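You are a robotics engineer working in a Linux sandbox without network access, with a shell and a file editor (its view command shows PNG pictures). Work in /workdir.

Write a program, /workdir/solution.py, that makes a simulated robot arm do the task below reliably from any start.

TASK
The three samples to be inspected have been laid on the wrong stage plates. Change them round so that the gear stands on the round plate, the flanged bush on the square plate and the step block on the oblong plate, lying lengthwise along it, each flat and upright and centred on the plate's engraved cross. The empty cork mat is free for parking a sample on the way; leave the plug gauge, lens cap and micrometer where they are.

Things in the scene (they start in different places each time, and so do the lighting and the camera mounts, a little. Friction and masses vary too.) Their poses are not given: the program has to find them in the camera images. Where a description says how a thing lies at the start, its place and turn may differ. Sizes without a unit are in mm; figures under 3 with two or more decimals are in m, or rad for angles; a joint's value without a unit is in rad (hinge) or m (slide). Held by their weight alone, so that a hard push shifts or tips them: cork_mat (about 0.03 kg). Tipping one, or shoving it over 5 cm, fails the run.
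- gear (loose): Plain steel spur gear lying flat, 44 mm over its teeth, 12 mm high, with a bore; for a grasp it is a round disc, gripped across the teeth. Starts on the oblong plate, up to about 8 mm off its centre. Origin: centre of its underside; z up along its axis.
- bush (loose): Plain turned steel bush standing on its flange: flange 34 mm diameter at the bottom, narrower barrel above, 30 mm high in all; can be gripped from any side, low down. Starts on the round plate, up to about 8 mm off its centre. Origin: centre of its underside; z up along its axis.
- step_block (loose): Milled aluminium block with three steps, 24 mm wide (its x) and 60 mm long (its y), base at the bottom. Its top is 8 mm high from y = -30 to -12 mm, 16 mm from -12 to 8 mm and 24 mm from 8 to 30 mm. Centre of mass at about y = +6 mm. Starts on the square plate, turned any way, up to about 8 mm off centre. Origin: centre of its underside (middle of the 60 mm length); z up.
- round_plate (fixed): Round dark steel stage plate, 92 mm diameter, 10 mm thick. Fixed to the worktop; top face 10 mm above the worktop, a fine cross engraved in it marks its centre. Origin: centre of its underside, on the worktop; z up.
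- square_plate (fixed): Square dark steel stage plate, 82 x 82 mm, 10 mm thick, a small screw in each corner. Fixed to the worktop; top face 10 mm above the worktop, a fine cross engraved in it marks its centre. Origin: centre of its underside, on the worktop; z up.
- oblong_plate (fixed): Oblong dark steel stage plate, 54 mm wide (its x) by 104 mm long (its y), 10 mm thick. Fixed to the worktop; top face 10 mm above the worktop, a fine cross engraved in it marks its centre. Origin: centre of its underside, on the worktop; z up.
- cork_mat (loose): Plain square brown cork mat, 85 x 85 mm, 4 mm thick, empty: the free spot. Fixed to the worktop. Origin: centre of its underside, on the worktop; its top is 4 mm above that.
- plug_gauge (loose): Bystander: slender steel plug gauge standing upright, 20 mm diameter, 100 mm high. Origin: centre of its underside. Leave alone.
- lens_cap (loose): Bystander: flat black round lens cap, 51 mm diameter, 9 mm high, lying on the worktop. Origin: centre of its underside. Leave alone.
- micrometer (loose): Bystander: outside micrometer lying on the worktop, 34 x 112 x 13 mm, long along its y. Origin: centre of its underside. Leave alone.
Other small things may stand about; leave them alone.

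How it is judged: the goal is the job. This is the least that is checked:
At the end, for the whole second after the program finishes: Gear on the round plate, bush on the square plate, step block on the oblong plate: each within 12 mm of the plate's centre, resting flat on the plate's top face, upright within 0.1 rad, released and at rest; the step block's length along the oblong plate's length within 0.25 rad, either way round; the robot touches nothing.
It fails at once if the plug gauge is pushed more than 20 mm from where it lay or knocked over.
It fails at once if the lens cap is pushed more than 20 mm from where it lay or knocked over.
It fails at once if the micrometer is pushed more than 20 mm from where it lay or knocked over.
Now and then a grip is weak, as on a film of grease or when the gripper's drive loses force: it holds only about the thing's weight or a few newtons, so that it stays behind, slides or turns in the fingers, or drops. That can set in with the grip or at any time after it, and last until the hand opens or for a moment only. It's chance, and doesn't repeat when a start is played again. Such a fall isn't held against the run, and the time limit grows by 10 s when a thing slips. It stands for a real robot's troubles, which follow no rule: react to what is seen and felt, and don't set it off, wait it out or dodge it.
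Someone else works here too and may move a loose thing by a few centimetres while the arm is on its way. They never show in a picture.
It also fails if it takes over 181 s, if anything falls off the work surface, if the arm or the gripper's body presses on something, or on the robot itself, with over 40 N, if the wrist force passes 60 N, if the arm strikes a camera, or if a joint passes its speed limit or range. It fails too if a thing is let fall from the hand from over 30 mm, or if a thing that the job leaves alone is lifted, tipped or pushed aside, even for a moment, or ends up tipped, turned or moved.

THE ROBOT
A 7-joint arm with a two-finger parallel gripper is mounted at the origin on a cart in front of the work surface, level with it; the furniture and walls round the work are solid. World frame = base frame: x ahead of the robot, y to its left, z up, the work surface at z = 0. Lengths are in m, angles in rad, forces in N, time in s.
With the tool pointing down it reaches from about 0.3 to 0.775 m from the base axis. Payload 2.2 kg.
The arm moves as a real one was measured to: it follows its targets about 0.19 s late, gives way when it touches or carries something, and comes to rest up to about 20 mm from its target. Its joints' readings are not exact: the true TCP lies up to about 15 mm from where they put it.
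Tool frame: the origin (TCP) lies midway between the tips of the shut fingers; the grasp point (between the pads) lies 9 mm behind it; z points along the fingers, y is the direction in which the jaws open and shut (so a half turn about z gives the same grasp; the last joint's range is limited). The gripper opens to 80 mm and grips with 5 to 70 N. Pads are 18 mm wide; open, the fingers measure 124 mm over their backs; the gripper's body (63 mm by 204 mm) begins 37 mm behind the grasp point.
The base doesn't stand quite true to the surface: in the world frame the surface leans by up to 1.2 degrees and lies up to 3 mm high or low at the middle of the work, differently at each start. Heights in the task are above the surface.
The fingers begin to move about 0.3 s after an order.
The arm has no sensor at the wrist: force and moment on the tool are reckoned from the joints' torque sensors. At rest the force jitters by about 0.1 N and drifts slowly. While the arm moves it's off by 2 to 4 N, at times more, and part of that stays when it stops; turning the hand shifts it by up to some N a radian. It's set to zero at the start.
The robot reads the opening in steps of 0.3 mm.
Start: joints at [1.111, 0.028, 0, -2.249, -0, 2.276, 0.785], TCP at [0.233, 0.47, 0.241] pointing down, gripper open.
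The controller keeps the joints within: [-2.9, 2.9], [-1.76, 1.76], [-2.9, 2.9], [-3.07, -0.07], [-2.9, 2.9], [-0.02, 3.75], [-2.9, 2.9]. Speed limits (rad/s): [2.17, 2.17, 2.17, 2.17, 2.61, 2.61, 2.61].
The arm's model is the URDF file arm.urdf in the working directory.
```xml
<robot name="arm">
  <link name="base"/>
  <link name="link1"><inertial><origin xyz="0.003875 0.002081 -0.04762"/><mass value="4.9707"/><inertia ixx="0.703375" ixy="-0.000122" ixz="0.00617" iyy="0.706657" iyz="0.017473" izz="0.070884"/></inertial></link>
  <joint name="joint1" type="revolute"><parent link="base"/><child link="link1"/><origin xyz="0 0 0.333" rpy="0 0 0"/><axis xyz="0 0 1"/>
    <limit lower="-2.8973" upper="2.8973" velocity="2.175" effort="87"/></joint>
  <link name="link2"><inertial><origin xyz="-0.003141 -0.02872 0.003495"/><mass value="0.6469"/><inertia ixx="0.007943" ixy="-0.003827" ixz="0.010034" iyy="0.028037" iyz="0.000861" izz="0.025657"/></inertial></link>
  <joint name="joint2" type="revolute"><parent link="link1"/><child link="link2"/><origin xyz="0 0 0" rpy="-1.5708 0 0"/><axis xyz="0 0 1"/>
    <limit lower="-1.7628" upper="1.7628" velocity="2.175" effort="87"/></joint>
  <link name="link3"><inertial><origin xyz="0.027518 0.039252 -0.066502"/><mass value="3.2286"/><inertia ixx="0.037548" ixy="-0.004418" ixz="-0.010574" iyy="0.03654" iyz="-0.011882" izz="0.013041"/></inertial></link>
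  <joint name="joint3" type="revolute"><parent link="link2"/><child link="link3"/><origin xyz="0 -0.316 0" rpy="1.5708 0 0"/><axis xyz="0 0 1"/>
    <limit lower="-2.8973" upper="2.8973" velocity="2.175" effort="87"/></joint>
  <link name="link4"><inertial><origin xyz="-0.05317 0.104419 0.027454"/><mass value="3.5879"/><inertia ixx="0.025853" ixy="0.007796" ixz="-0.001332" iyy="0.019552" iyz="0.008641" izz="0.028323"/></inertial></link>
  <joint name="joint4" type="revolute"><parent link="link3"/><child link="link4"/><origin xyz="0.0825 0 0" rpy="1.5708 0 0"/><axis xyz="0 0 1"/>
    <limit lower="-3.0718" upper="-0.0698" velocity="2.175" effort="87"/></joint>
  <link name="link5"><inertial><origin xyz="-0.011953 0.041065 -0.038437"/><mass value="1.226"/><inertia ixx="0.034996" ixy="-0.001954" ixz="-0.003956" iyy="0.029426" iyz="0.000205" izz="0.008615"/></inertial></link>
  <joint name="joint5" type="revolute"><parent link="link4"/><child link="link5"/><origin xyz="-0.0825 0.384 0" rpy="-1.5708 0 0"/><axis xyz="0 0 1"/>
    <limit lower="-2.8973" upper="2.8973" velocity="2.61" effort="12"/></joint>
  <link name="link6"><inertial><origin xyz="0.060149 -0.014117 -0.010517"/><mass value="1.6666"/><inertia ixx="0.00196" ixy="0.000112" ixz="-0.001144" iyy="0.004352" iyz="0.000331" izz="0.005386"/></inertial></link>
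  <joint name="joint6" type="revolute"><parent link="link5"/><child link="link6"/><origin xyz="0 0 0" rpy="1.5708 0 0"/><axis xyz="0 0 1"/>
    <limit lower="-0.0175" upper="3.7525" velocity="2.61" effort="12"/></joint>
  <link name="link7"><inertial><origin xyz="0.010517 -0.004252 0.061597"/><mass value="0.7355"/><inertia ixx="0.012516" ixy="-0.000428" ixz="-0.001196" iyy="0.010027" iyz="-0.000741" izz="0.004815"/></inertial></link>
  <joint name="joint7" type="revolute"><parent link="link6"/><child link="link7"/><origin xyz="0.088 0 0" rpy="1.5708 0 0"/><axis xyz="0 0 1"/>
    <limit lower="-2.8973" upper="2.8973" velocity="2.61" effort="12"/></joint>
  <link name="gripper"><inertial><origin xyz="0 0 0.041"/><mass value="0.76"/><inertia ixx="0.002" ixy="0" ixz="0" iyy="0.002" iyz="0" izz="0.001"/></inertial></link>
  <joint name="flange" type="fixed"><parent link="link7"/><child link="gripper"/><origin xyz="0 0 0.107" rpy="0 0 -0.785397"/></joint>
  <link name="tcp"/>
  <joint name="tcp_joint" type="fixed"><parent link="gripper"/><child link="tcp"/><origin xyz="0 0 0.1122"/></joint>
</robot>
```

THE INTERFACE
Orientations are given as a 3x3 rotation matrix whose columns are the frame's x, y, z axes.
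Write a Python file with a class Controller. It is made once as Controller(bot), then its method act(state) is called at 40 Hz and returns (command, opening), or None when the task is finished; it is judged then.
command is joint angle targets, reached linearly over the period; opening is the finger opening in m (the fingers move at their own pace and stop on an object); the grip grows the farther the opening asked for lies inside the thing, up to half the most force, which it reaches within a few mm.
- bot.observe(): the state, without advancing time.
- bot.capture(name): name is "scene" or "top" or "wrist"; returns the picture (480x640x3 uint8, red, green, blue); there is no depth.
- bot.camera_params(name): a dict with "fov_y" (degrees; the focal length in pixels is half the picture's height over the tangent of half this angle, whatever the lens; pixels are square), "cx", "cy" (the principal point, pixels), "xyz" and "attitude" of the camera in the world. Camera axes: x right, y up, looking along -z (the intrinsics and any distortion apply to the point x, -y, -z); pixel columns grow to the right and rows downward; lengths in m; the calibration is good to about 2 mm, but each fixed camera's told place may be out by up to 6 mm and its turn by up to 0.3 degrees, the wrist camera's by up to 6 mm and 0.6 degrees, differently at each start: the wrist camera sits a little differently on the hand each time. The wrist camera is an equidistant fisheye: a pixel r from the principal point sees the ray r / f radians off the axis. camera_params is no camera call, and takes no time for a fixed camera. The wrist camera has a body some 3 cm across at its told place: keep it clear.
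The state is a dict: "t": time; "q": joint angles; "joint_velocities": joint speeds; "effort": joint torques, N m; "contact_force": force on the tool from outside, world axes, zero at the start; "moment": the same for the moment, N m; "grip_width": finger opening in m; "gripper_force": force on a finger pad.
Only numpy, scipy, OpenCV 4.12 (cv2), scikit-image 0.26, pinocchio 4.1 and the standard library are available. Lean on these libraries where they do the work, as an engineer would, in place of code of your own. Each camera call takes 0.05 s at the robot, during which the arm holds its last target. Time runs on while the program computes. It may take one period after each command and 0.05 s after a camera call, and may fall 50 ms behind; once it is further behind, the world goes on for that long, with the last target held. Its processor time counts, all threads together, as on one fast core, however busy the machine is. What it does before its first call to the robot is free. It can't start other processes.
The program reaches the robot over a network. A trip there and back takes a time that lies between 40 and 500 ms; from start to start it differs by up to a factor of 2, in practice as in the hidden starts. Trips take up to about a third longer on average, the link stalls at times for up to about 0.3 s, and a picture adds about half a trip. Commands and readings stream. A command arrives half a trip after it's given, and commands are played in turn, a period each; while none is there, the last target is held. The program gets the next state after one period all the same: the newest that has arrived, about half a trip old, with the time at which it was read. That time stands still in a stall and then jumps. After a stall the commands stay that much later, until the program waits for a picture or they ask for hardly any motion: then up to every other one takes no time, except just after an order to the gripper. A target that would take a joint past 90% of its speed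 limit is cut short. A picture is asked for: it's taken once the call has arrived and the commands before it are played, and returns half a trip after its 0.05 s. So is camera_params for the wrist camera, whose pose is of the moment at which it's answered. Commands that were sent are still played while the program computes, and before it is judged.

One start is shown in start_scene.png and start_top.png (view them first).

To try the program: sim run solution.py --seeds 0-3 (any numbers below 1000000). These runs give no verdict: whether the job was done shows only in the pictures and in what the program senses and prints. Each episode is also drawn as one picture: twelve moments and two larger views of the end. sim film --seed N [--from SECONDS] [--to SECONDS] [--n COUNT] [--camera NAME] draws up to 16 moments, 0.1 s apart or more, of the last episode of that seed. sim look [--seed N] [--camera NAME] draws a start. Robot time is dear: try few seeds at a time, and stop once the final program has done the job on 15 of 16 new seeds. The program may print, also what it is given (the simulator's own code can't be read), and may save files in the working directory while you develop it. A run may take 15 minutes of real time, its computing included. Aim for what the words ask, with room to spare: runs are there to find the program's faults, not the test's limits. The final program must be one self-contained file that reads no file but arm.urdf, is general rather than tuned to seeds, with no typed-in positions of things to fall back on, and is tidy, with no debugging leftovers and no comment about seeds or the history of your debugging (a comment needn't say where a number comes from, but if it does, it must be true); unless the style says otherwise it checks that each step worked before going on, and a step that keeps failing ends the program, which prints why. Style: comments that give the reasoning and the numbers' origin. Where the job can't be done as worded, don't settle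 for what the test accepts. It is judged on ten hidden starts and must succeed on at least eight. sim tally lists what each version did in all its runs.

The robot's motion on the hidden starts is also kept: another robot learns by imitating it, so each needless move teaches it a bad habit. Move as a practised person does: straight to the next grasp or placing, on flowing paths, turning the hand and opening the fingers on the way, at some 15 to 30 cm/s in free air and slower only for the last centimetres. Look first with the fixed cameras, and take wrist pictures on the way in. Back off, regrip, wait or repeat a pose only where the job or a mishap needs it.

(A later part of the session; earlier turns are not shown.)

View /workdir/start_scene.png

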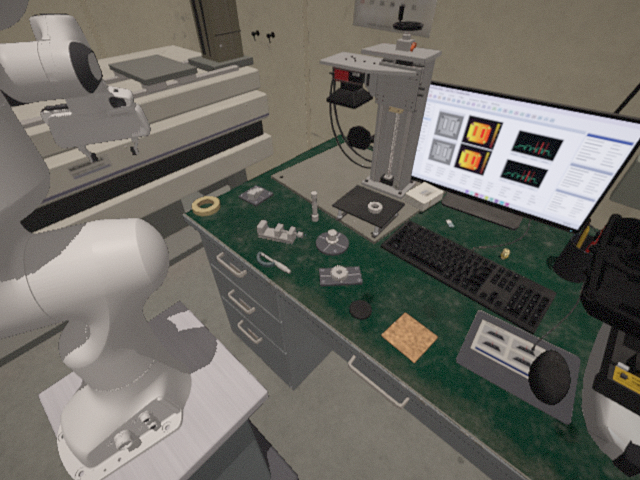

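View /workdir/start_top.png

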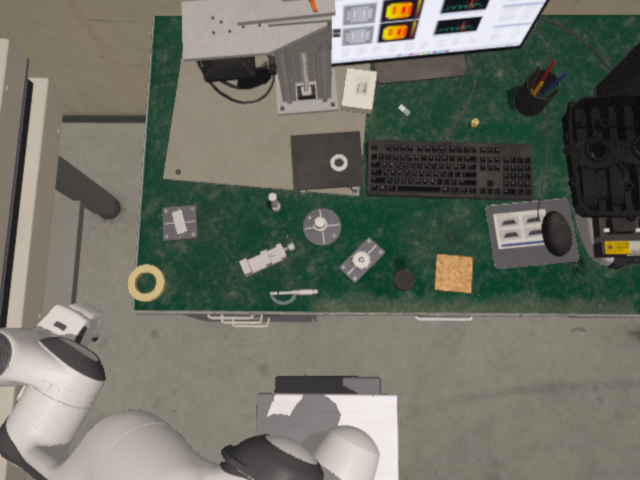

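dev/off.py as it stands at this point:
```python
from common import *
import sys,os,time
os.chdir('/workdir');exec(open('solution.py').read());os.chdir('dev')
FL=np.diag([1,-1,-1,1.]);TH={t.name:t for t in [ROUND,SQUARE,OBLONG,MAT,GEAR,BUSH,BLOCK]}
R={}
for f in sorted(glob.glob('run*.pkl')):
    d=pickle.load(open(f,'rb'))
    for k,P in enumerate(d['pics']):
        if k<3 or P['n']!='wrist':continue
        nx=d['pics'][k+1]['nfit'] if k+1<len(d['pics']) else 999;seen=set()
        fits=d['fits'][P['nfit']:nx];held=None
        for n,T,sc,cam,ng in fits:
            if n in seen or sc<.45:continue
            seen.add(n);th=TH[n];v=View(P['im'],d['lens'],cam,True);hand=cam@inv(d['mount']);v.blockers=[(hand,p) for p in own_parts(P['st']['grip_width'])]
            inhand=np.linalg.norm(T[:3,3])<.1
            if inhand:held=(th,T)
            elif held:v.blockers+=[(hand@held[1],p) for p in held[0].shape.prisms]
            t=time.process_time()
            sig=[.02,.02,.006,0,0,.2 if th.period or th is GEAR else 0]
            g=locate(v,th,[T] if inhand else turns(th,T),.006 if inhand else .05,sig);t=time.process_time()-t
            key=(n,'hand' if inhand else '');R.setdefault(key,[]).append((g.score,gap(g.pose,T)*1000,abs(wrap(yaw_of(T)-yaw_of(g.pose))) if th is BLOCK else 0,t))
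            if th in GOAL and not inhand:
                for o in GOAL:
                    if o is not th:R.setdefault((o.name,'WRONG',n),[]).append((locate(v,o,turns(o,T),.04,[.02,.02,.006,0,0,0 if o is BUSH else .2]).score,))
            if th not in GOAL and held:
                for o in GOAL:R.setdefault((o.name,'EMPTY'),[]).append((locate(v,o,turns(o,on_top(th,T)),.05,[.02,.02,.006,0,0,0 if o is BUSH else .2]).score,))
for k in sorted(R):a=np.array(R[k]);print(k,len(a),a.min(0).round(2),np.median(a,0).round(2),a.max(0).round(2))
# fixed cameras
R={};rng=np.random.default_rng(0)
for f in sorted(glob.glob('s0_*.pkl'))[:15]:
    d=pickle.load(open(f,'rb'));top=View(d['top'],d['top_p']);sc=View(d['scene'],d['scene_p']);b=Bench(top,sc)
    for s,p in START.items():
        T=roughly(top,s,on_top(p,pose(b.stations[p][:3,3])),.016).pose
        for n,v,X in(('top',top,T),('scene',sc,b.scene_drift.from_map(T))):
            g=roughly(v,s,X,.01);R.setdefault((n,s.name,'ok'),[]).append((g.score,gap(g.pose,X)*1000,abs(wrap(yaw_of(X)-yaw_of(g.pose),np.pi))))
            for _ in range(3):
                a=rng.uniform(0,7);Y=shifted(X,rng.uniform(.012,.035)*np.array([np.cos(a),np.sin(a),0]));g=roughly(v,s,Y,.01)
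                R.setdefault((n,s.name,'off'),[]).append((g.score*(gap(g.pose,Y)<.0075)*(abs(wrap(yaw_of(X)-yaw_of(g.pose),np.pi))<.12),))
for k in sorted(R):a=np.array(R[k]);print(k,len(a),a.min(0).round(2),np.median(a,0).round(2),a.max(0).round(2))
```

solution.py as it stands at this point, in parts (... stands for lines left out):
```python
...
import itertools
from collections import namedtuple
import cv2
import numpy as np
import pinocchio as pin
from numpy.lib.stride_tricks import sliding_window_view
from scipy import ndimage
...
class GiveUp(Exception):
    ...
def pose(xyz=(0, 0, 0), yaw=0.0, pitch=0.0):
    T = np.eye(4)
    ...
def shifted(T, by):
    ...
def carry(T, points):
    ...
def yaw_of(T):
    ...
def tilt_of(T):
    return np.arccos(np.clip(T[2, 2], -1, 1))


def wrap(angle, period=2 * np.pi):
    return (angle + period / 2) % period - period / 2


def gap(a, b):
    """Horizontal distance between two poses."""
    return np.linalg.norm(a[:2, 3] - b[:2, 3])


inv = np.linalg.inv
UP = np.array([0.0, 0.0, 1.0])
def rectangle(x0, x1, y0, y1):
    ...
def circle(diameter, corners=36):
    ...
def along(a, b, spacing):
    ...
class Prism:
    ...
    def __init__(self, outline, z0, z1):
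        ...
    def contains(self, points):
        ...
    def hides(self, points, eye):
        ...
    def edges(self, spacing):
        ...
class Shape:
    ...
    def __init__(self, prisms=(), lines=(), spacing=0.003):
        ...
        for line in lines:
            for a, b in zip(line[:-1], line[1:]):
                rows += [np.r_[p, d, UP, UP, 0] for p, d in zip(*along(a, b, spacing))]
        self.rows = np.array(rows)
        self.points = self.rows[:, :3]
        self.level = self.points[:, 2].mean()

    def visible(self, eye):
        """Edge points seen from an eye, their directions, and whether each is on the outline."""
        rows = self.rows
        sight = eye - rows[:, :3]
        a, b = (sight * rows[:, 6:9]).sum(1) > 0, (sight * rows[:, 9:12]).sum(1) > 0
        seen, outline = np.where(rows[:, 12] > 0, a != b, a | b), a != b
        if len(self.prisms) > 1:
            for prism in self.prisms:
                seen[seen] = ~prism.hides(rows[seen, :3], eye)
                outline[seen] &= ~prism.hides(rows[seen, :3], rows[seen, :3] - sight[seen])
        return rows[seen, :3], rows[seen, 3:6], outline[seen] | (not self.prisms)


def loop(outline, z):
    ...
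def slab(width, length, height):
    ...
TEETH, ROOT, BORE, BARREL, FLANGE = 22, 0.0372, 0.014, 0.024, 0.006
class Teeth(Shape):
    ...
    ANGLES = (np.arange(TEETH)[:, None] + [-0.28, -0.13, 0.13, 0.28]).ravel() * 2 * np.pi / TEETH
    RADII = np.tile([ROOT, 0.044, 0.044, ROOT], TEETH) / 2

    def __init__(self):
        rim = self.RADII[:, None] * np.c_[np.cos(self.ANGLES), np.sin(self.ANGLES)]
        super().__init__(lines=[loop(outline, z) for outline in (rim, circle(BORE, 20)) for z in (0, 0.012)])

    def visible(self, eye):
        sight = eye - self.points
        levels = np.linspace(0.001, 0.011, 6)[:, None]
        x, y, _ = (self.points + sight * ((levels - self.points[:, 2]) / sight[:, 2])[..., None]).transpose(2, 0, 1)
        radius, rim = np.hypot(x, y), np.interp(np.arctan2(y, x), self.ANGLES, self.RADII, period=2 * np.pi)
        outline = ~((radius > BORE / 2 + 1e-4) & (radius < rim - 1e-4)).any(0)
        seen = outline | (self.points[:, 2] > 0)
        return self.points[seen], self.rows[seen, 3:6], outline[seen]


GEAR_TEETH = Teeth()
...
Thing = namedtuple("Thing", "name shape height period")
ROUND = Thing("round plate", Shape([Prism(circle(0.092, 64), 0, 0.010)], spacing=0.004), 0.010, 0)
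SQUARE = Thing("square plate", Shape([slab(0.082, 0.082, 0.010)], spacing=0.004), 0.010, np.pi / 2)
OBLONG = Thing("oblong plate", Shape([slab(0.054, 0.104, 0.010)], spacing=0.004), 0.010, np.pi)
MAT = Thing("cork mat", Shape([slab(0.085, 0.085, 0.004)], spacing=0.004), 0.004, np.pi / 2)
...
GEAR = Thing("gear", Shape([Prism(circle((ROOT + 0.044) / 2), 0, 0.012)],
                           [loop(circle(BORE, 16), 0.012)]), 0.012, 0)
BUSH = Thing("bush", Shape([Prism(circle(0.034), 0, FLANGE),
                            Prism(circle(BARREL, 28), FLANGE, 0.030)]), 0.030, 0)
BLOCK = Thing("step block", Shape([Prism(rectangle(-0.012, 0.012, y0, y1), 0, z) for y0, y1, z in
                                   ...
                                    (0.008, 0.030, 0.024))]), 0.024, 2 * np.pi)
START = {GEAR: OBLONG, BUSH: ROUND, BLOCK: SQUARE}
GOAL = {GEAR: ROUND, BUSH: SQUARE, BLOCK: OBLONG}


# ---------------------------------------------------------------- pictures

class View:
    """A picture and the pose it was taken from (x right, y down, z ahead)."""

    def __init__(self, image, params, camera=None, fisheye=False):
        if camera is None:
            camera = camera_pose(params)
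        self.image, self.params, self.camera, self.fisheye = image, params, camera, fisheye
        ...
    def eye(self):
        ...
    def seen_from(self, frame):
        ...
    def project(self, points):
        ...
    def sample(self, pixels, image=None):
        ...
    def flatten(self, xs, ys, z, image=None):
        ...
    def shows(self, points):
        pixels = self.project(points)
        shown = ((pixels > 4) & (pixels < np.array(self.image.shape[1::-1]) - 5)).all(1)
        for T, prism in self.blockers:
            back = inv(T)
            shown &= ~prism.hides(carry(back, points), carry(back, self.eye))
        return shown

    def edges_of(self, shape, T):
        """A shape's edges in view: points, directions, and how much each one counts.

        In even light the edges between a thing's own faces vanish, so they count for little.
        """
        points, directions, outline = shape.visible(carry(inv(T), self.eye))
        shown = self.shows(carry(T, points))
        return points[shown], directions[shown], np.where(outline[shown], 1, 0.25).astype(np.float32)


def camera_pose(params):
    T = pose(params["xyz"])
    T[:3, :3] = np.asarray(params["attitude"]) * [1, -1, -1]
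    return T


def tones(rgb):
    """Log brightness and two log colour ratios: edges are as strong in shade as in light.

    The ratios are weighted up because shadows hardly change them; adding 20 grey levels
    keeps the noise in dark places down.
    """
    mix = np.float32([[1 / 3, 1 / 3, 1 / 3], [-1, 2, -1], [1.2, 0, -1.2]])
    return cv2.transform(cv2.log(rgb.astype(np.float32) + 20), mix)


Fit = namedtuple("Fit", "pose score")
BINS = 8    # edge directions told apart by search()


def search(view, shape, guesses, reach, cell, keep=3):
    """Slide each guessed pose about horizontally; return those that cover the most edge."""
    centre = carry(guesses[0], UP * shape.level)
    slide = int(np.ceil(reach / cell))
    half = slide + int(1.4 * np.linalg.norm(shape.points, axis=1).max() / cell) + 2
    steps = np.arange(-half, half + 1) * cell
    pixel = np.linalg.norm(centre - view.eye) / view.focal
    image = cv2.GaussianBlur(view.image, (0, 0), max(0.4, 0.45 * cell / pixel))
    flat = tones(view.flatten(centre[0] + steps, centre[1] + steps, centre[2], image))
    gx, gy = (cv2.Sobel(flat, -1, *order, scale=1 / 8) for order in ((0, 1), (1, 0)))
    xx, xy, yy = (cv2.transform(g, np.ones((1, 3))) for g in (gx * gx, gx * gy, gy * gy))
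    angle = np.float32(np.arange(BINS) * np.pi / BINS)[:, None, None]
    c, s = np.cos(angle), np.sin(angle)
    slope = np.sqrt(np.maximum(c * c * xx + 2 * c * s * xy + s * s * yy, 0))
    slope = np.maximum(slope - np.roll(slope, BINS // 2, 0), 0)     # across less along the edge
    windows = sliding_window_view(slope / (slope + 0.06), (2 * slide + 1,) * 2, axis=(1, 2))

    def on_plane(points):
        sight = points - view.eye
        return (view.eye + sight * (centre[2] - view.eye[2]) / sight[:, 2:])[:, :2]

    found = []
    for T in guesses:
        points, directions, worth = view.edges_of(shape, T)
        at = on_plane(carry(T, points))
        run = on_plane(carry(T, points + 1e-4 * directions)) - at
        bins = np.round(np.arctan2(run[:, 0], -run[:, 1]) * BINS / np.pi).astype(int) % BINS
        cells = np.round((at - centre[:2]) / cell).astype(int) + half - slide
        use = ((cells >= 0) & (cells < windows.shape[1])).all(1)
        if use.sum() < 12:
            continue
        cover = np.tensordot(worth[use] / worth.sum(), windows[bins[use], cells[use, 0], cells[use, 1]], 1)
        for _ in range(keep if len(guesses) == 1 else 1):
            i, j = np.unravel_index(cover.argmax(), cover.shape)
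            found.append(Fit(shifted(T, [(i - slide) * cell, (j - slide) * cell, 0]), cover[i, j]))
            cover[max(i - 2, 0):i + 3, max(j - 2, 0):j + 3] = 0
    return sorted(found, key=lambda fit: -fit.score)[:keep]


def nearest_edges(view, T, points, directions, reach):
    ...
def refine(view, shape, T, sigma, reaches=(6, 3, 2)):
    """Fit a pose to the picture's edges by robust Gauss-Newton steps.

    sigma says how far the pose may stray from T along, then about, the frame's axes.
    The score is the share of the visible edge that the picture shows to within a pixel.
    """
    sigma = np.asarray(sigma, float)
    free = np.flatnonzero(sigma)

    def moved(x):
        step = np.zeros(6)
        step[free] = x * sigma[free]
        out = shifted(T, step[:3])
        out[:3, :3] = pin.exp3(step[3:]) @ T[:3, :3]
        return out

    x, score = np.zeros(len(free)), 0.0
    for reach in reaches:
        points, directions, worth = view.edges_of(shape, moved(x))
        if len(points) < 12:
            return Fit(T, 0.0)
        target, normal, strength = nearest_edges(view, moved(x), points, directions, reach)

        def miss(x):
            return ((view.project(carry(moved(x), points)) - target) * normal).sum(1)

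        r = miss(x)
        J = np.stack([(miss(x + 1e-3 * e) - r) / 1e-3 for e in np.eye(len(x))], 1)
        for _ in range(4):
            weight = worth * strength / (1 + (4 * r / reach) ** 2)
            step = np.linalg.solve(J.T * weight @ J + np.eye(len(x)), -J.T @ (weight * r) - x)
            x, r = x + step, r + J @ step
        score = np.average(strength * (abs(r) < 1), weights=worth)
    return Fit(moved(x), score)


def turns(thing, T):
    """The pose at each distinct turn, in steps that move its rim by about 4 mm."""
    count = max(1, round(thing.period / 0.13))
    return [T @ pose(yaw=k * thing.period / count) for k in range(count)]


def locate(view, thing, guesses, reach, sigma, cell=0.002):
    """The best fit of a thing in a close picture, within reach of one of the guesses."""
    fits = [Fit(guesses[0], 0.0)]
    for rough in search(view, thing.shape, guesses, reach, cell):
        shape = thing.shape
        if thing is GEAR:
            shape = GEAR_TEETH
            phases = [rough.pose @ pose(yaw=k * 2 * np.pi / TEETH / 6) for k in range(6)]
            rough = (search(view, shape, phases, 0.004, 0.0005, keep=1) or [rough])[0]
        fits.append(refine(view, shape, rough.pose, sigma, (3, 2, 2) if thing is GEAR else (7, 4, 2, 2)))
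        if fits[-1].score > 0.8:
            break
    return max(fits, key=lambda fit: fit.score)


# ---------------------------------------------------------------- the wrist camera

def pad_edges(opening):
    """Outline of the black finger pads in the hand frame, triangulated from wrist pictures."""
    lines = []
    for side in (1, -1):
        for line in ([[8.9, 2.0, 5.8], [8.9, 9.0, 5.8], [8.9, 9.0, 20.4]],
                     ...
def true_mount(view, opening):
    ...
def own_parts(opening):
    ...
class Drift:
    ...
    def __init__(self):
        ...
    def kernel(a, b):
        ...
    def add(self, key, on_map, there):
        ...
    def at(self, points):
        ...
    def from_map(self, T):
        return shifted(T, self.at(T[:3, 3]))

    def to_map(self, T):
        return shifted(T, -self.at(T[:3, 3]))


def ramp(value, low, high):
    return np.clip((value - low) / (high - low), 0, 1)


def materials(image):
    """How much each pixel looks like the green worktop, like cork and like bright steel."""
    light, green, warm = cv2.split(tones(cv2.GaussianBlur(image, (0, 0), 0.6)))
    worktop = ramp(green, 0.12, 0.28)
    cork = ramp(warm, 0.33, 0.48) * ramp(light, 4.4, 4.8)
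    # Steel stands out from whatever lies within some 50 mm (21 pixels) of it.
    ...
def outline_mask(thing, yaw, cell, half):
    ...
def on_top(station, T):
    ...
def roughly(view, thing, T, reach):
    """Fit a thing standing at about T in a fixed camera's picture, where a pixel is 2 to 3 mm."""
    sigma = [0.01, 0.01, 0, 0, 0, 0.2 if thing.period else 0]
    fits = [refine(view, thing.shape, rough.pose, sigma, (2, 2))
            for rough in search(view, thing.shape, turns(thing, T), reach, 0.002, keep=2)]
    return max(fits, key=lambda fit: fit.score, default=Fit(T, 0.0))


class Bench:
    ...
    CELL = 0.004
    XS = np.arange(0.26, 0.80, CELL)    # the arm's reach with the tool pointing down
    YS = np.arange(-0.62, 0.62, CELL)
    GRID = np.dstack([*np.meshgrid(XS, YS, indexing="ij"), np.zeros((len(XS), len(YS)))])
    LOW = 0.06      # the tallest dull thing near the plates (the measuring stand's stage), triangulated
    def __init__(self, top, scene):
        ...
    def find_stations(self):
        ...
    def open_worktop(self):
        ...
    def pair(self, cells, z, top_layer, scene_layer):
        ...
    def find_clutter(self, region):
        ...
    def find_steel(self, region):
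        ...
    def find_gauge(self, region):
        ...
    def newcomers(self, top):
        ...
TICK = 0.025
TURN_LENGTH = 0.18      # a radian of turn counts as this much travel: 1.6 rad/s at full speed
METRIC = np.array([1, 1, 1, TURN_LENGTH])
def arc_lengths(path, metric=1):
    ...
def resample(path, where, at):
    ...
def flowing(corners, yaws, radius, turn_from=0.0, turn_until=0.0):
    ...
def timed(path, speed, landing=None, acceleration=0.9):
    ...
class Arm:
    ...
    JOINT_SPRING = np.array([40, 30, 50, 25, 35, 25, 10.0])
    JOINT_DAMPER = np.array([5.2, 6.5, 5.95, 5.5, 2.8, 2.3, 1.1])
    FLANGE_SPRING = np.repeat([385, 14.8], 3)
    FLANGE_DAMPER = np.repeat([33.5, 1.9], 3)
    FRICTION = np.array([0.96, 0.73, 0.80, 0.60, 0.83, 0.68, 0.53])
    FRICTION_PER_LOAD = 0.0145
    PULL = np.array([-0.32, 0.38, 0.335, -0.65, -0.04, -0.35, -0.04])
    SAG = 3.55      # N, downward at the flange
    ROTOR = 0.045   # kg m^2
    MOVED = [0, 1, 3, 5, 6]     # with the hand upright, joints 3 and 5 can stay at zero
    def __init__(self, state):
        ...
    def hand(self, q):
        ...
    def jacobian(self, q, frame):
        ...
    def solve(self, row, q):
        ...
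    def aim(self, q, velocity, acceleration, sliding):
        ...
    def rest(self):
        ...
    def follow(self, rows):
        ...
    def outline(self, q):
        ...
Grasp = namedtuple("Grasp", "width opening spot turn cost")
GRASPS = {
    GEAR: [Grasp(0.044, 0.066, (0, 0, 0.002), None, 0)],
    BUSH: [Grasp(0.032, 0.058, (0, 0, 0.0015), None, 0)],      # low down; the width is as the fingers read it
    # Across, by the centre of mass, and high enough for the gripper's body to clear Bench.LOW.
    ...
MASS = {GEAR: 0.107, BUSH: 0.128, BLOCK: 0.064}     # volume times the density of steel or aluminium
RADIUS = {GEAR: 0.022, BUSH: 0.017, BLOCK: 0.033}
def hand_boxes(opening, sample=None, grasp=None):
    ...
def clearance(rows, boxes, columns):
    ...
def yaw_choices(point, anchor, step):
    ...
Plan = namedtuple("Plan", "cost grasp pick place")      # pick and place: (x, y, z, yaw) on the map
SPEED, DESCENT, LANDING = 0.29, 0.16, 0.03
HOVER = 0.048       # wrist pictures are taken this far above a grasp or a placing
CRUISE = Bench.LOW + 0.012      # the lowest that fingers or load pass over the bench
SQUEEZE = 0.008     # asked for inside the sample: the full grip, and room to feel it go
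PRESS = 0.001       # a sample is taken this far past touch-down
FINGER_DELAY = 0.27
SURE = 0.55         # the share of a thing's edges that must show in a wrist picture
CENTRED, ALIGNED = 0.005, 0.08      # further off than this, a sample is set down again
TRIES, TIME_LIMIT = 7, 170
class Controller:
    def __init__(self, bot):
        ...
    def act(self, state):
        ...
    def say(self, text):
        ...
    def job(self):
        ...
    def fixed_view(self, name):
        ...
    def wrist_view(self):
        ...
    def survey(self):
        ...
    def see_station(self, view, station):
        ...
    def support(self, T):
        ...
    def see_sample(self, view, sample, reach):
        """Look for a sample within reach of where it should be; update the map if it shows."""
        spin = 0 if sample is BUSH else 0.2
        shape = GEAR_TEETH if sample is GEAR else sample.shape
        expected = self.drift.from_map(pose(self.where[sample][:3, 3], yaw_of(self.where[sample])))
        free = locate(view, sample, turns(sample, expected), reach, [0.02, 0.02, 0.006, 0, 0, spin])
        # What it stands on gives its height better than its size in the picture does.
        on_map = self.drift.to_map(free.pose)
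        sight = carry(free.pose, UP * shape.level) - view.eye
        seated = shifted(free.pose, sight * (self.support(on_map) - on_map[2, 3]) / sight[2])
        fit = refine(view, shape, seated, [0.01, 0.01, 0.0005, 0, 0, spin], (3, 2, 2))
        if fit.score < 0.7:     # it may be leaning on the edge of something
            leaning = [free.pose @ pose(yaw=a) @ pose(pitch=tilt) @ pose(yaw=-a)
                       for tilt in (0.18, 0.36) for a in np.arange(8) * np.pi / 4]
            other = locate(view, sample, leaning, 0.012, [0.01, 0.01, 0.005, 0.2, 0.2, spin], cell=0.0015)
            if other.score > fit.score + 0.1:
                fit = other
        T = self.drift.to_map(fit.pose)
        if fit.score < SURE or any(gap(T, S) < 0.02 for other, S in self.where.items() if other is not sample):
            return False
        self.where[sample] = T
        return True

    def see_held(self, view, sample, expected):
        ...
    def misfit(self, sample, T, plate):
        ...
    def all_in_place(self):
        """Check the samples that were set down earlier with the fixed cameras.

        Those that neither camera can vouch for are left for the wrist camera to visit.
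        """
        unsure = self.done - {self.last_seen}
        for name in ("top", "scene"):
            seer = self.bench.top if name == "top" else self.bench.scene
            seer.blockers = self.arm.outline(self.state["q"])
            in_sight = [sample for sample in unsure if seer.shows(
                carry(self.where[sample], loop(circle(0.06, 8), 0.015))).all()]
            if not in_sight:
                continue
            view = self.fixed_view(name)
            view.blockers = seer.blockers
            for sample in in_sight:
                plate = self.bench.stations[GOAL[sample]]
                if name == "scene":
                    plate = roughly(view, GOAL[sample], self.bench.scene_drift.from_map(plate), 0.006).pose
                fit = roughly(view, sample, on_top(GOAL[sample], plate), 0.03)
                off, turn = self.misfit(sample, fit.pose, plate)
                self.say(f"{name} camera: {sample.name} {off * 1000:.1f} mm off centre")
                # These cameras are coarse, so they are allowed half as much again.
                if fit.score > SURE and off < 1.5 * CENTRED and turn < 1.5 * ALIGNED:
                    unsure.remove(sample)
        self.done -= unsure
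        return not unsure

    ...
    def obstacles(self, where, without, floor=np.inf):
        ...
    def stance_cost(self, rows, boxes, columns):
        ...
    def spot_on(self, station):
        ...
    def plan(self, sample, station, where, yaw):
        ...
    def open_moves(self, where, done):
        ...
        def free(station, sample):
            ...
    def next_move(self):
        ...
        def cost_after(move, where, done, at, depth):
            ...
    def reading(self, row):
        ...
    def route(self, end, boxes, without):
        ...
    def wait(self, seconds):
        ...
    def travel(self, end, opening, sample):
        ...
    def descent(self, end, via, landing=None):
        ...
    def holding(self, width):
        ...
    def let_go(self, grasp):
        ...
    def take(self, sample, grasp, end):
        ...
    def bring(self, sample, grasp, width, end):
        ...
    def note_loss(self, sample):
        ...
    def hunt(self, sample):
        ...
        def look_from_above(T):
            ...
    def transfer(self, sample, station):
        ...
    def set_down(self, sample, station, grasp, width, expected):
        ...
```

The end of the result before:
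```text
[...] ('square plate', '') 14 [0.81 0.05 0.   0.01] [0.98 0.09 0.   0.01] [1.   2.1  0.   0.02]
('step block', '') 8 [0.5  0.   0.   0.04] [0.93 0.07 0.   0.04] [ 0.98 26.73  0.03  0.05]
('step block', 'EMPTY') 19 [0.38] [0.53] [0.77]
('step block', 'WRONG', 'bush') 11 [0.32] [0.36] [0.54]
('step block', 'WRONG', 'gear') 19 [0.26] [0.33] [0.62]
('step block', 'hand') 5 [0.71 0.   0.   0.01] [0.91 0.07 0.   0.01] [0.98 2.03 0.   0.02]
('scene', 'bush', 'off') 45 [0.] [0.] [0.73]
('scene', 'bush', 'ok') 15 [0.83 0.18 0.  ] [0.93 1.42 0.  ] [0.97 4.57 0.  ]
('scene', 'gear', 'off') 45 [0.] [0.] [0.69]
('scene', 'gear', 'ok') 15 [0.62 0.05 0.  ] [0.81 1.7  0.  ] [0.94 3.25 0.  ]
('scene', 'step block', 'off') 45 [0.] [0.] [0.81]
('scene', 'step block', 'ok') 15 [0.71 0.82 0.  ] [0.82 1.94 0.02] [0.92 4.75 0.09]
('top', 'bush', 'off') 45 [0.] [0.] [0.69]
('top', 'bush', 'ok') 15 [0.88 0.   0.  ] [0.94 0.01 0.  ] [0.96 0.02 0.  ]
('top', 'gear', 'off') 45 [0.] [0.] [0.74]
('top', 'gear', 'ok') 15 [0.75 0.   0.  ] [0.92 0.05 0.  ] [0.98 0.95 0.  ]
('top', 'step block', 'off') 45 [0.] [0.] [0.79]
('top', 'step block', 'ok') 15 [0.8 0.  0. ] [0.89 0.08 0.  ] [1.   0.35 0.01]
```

```bash
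cd /workdir; python - <<'E'
s=open('solution.py').read()
def rep(a,b,n=1):
    global s
    assert s.count(a)>=1,a
    s=s.replace(a,b)
a=s.index("    def visible(self, eye):");b=s.index("def loop(")
s=s[:a]+'''    def facing(self, eye):
        """The rows seen from an eye in the shape's frame, and whether each is on the outline."""
        rows = self.rows
        sight = eye - rows[:, :3]
        a, b = (sight * rows[:, 6:9]).sum(1) > 0, (sight * rows[:, 9:12]).sum(1) > 0
        seen, outline = np.where(rows[:, 12] > 0, a != b, a | b), a != b
        if len(self.prisms) > 1:
            for prism in self.prisms:
                seen[seen] = ~prism.hides(rows[seen, :3], eye)
                outline[seen] &= ~prism.hides(rows[seen, :3], rows[seen, :3] - sight[seen])
        return rows[seen], outline[seen] | (not self.prisms)


'''+s[b:]
rep("    def visible(self, eye):\n        sight = eye - self.points","    def facing(self, eye):\n        sight = eye - self.points")
rep("return self.points[seen], self.rows[seen, 3:6], outline[seen]","return self.rows[seen], outline[seen]")
a=s.index("    def edges_of");b=s.index("def camera_pose")
s=s[:a]+'''    def edges_of(self, shape, T):
        """A shape's edges in view, with pairs of points just inside and outside its top rim.

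        In even light the edges between a thing's own faces vanish, so they are worth little.
        """
        rows, outline = shape.facing(carry(inv(T), self.eye))
        shown = self.shows(carry(T, rows[:, :3]))
        rows, outline = rows[shown], outline[shown]
        rim = rows[outline & (rows[:, 11] > 0.5)]
        return Edges(rows[:, :3], rows[:, 3:6], np.where(outline, 1, 0.25).astype(np.float32),
                     rim[:, :3] - 0.004 * rim[:, 6:9], rim[:, :3] + 0.004 * rim[:, 6:9])


'''+s[b:]
rep("class View:",'''Edges = namedtuple("Edges", "points directions worth inside outside")
Fit = namedtuple("Fit", "pose score")


class View:''')
rep('''Fit = namedtuple("Fit", "pose score")
BINS = 8    # edge directions told apart by search()


def search(view, shape, guesses, reach, cell, keep=3):
    """Slide each guessed pose about horizontally; return those that cover the most edge."""''','''def stands_out(inside, outside):
    """From 0 to 1, by the share of rim pairs that are bluer inside.

    Bare metal is, against plate, worktop and cork alike; a chance fit to a plate's edge
    and its engraved cross is not.
    """
    return ramp((inside + np.float32(20) > 1.1 * (outside + np.float32(20))).mean(0), 0.4, 0.8)


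def metal_share(view, shape, T):
    edges = view.edges_of(shape, T)
    if not len(edges.inside):
        return 0.0
    return stands_out(*view.sample(view.project(carry(T, np.stack([edges.inside, edges.outside]))))[..., 2])


BINS = 8    # edge directions told apart by search()


def search(view, shape, guesses, reach, cell, keep=3, metal=False):
    """Slide each guessed pose about horizontally; return those that cover the most edge."""''')
rep("    flat = tones(view.flatten(centre[0] + steps, centre[1] + steps, centre[2], image))\n    gx, gy = (cv2.Sobel(flat,","    flat = view.flatten(centre[0] + steps, centre[1] + steps, centre[2], image)\n    gx, gy = (cv2.Sobel(tones(flat),")
a=s.index("\n    def on_plane");b=s.index("        for _ in range(keep if")
s=s[:a]+'''    blue = sliding_window_view(flat[..., 2], (2 * slide + 1,) * 2)

    def on_plane(T, points):
        sight = carry(T, points) - view.eye
        return (view.eye + sight * (centre[2] - view.eye[2]) / sight[:, 2:])[:, :2]

    def cells(T, points):
        index = np.round((on_plane(T, points) - centre[:2]) / cell).astype(int) + half - slide
        return tuple(index.clip(0, len(blue) - 1).T)

    found = []
    for T in guesses:
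        points, directions, worth, inside, outside = view.edges_of(shape, T)
        if len(points) < 12:
            continue
        run = on_plane(T, points + 1e-4 * directions) - on_plane(T, points)
        bins = np.round(np.arctan2(run[:, 0], -run[:, 1]) * BINS / np.pi).astype(int) % BINS
        cover = np.tensordot(worth / worth.sum(), windows[(bins, *cells(T, points))], 1)
        if metal and len(inside):
            cover *= 0.3 + 0.7 * stands_out(blue[cells(T, inside[::2])], blue[cells(T, outside[::2])])
'''+s[b:]
rep("points, directions, worth = view.edges_of(shape, moved(x))","points, directions, worth, _, _ = view.edges_of(shape, moved(x))")
a=s.index("def locate(");b=s.index("# ---------------------------------------------------------------- the wrist camera")
s=s[:a]+'''def polish(view, thing, T, sigma, reaches, metal):
    fit = refine(view, GEAR_TEETH if thing is GEAR else thing.shape, T, sigma, reaches)
    return Fit(fit.pose, fit.score * metal_share(view, thing.shape, fit.pose)) if metal else fit


def locate(view, thing, guesses, reach, sigma, cell=0.002, metal=False):
    """The best fit of a thing in a wrist picture, within reach of one of the guesses."""
    fits = [Fit(guesses[0], 0.0)]
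    for rough in search(view, thing.shape, guesses, reach, cell, metal=metal):
        if thing is GEAR:
            phases = [rough.pose @ pose(yaw=k * 2 * np.pi / TEETH / 6) for k in range(6)]
            rough = (search(view, GEAR_TEETH, phases, 0.004, 0.0005, keep=1) or [rough])[0]
        fits.append(polish(view, thing, rough.pose, sigma, (3, 2, 2) if thing is GEAR else (7, 4, 2, 2), metal))
        if fits[-1].score > 0.85:
            break
    return max(fits, key=lambda fit: fit.score)


'''+s[b:]
rep('''def ramp(value, low, high):
    return np.clip((value - low) / (high - low), 0, 1)


''','')
rep("def gap(a, b):",'''def ramp(value, low, high):
    return np.clip((value - low) / (high - low), 0, 1)


def gap(a, b):''')
rep('''    fits = [refine(view, thing.shape, rough.pose, sigma, (2, 2))
            for rough in search(view, thing.shape, turns(thing, T), reach, 0.002, keep=2)]
''','''    fits = [refine(view, thing.shape, rough.pose, sigma, (2, 2))
            for rough in search(view, thing.shape, turns(thing, T), reach, 0.002, keep=2, metal=thing in GOAL)]
    if thing in GOAL:
        fits = [Fit(T, score * metal_share(view, thing.shape, T)) for T, score in fits]
''')
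rep("        shape = GEAR_TEETH if sample is GEAR else sample.shape\n","")
rep("[0.02, 0.02, 0.006, 0, 0, spin])","[0.02, 0.02, 0.006, 0, 0, spin], metal=True)")
rep("UP * shape.level) - view.eye\n        seated","UP * sample.shape.level) - view.eye\n        seated")
rep("fit = refine(view, shape, seated, [0.01, 0.01, 0.0005, 0, 0, spin], (3, 2, 2))","fit = polish(view, sample, seated, [0.01, 0.01, 0.0005, 0, 0, spin], (3, 2, 2), metal=True)")
rep("0.2, 0.2, spin], cell=0.0015)","0.2, 0.2, spin], 0.0015, metal=True)")
rep("on_top(GOAL[sample], plate), 0.03)","on_top(GOAL[sample], plate), 0.014)")
open('solution.py','w').write(s)
E
cd dev; sed -i 's/else .05,sig)/else .05,sig,metal=th in GOAL and not inhand)/; s/else .2\]).score/else .2],metal=True).score/; s/,\.01);/,.014);/; s/,\.01)$/,.014)/' off.py; OMP_NUM_THREADS=1 python off.py
```

```text
('bush', '') 11 [0.78 0.01 0.   0.01] [0.93 0.11 0.   0.01] [1.   0.3  0.   0.02]
('bush', 'EMPTY') 19 [0.] [0.06] [0.51]
('bush', 'WRONG', 'gear') 19 [0.1] [0.17] [0.24]
('bush', 'WRONG', 'step block') 8 [0.14] [0.21] [0.27]
('bush', 'hand') 8 [0.67 0.08 0.   0.01] [0.95 0.18 0.   0.01] [0.99 0.41 0.   0.02]
('cork mat', '') 9 [0.9  0.05 0.   0.01] [0.95 0.13 0.   0.01] [0.99 0.4  0.   0.02]
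('gear', '') 19 [0.53 0.1  0.   0.01] [0.86 0.62 0.   0.01] [1.   0.86 0.   0.03]
('gear', 'EMPTY') 19 [0.] [0.09] [0.64]
('gear', 'WRONG', 'bush') 11 [0.09] [0.14] [0.27]
('gear', 'WRONG', 'step block') 8 [0.12] [0.16] [0.31]
('gear', 'hand') 6 [0.78 0.05 0.   0.01] [0.92 0.09 0.   0.01] [0.98 0.28 0.   0.03]
('oblong plate', '') 11 [0.76 0.03 0.   0.02] [0.97 0.07 0.   0.02] [1.   0.15 0.   0.02]
('round plate', '') 17 [0.77 0.01 0.   0.01] [0.94 0.24 0.   0.01] [1.   0.4  0.   0.01]
('square plate', '') 14 [0.81 0.05 0.   0.01] [0.98 0.09 0.   0.01] [1.   2.1  0.   0.02]
('step block', '') 8 [0.75 0.   0.   0.04] [0.95 0.03 0.   0.05] [0.98 0.24 0.   0.06]
('step block', 'EMPTY') 19 [0.01] [0.47] [0.68]
('step block', 'WRONG', 'bush') 11 [0.19] [0.29] [0.38]
('step block', 'WRONG', 'gear') 19 [0.12] [0.18] [0.34]
('step block', 'hand') 5 [0.71 0.   0.   0.01] [0.91 0.07 0.   0.01] [0.98 2.03 0.   0.02]
('scene', 'bush', 'off') 45 [0.] [0.] [0.44]
('scene', 'bush', 'ok') 15 [0.7  0.18 0.  ] [0.91 1.49 0.  ] [0.97 4.57 0.  ]
('scene', 'gear', 'off') 45 [0.] [0.] [0.64]
('scene', 'gear', 'ok') 15 [0.73 0.05 0.  ] [0.81 1.89 0.  ] [0.94 3.25 0.  ]
('scene', 'step block', 'off') 45 [0.] [0.] [0.]
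('scene', 'step block', 'ok') 15 [0.71 0.82 0.  ] [0.82 1.94 0.02] [ 0.92 25.41  0.09]
('top', 'bush', 'off') 45 [0.] [0.] [0.5]
('top', 'bush', 'ok') 15 [0.88 0.   0.  ] [0.94 0.01 0.  ] [0.96 0.02 0.  ]
('top', 'gear', 'off') 45 [0.] [0.] [0.55]
('top', 'gear', 'ok') 15 [0.76 0.   0.  ] [0.92 0.06 0.  ] [0.98 1.53 0.  ]
('top', 'step block', 'off') 45 [0.] [0.] [0.49]
('top', 'step block', 'ok') 15 [0.8 0.  0. ] [0.89 0.08 0.  ] [1.   0.35 0.01]
```

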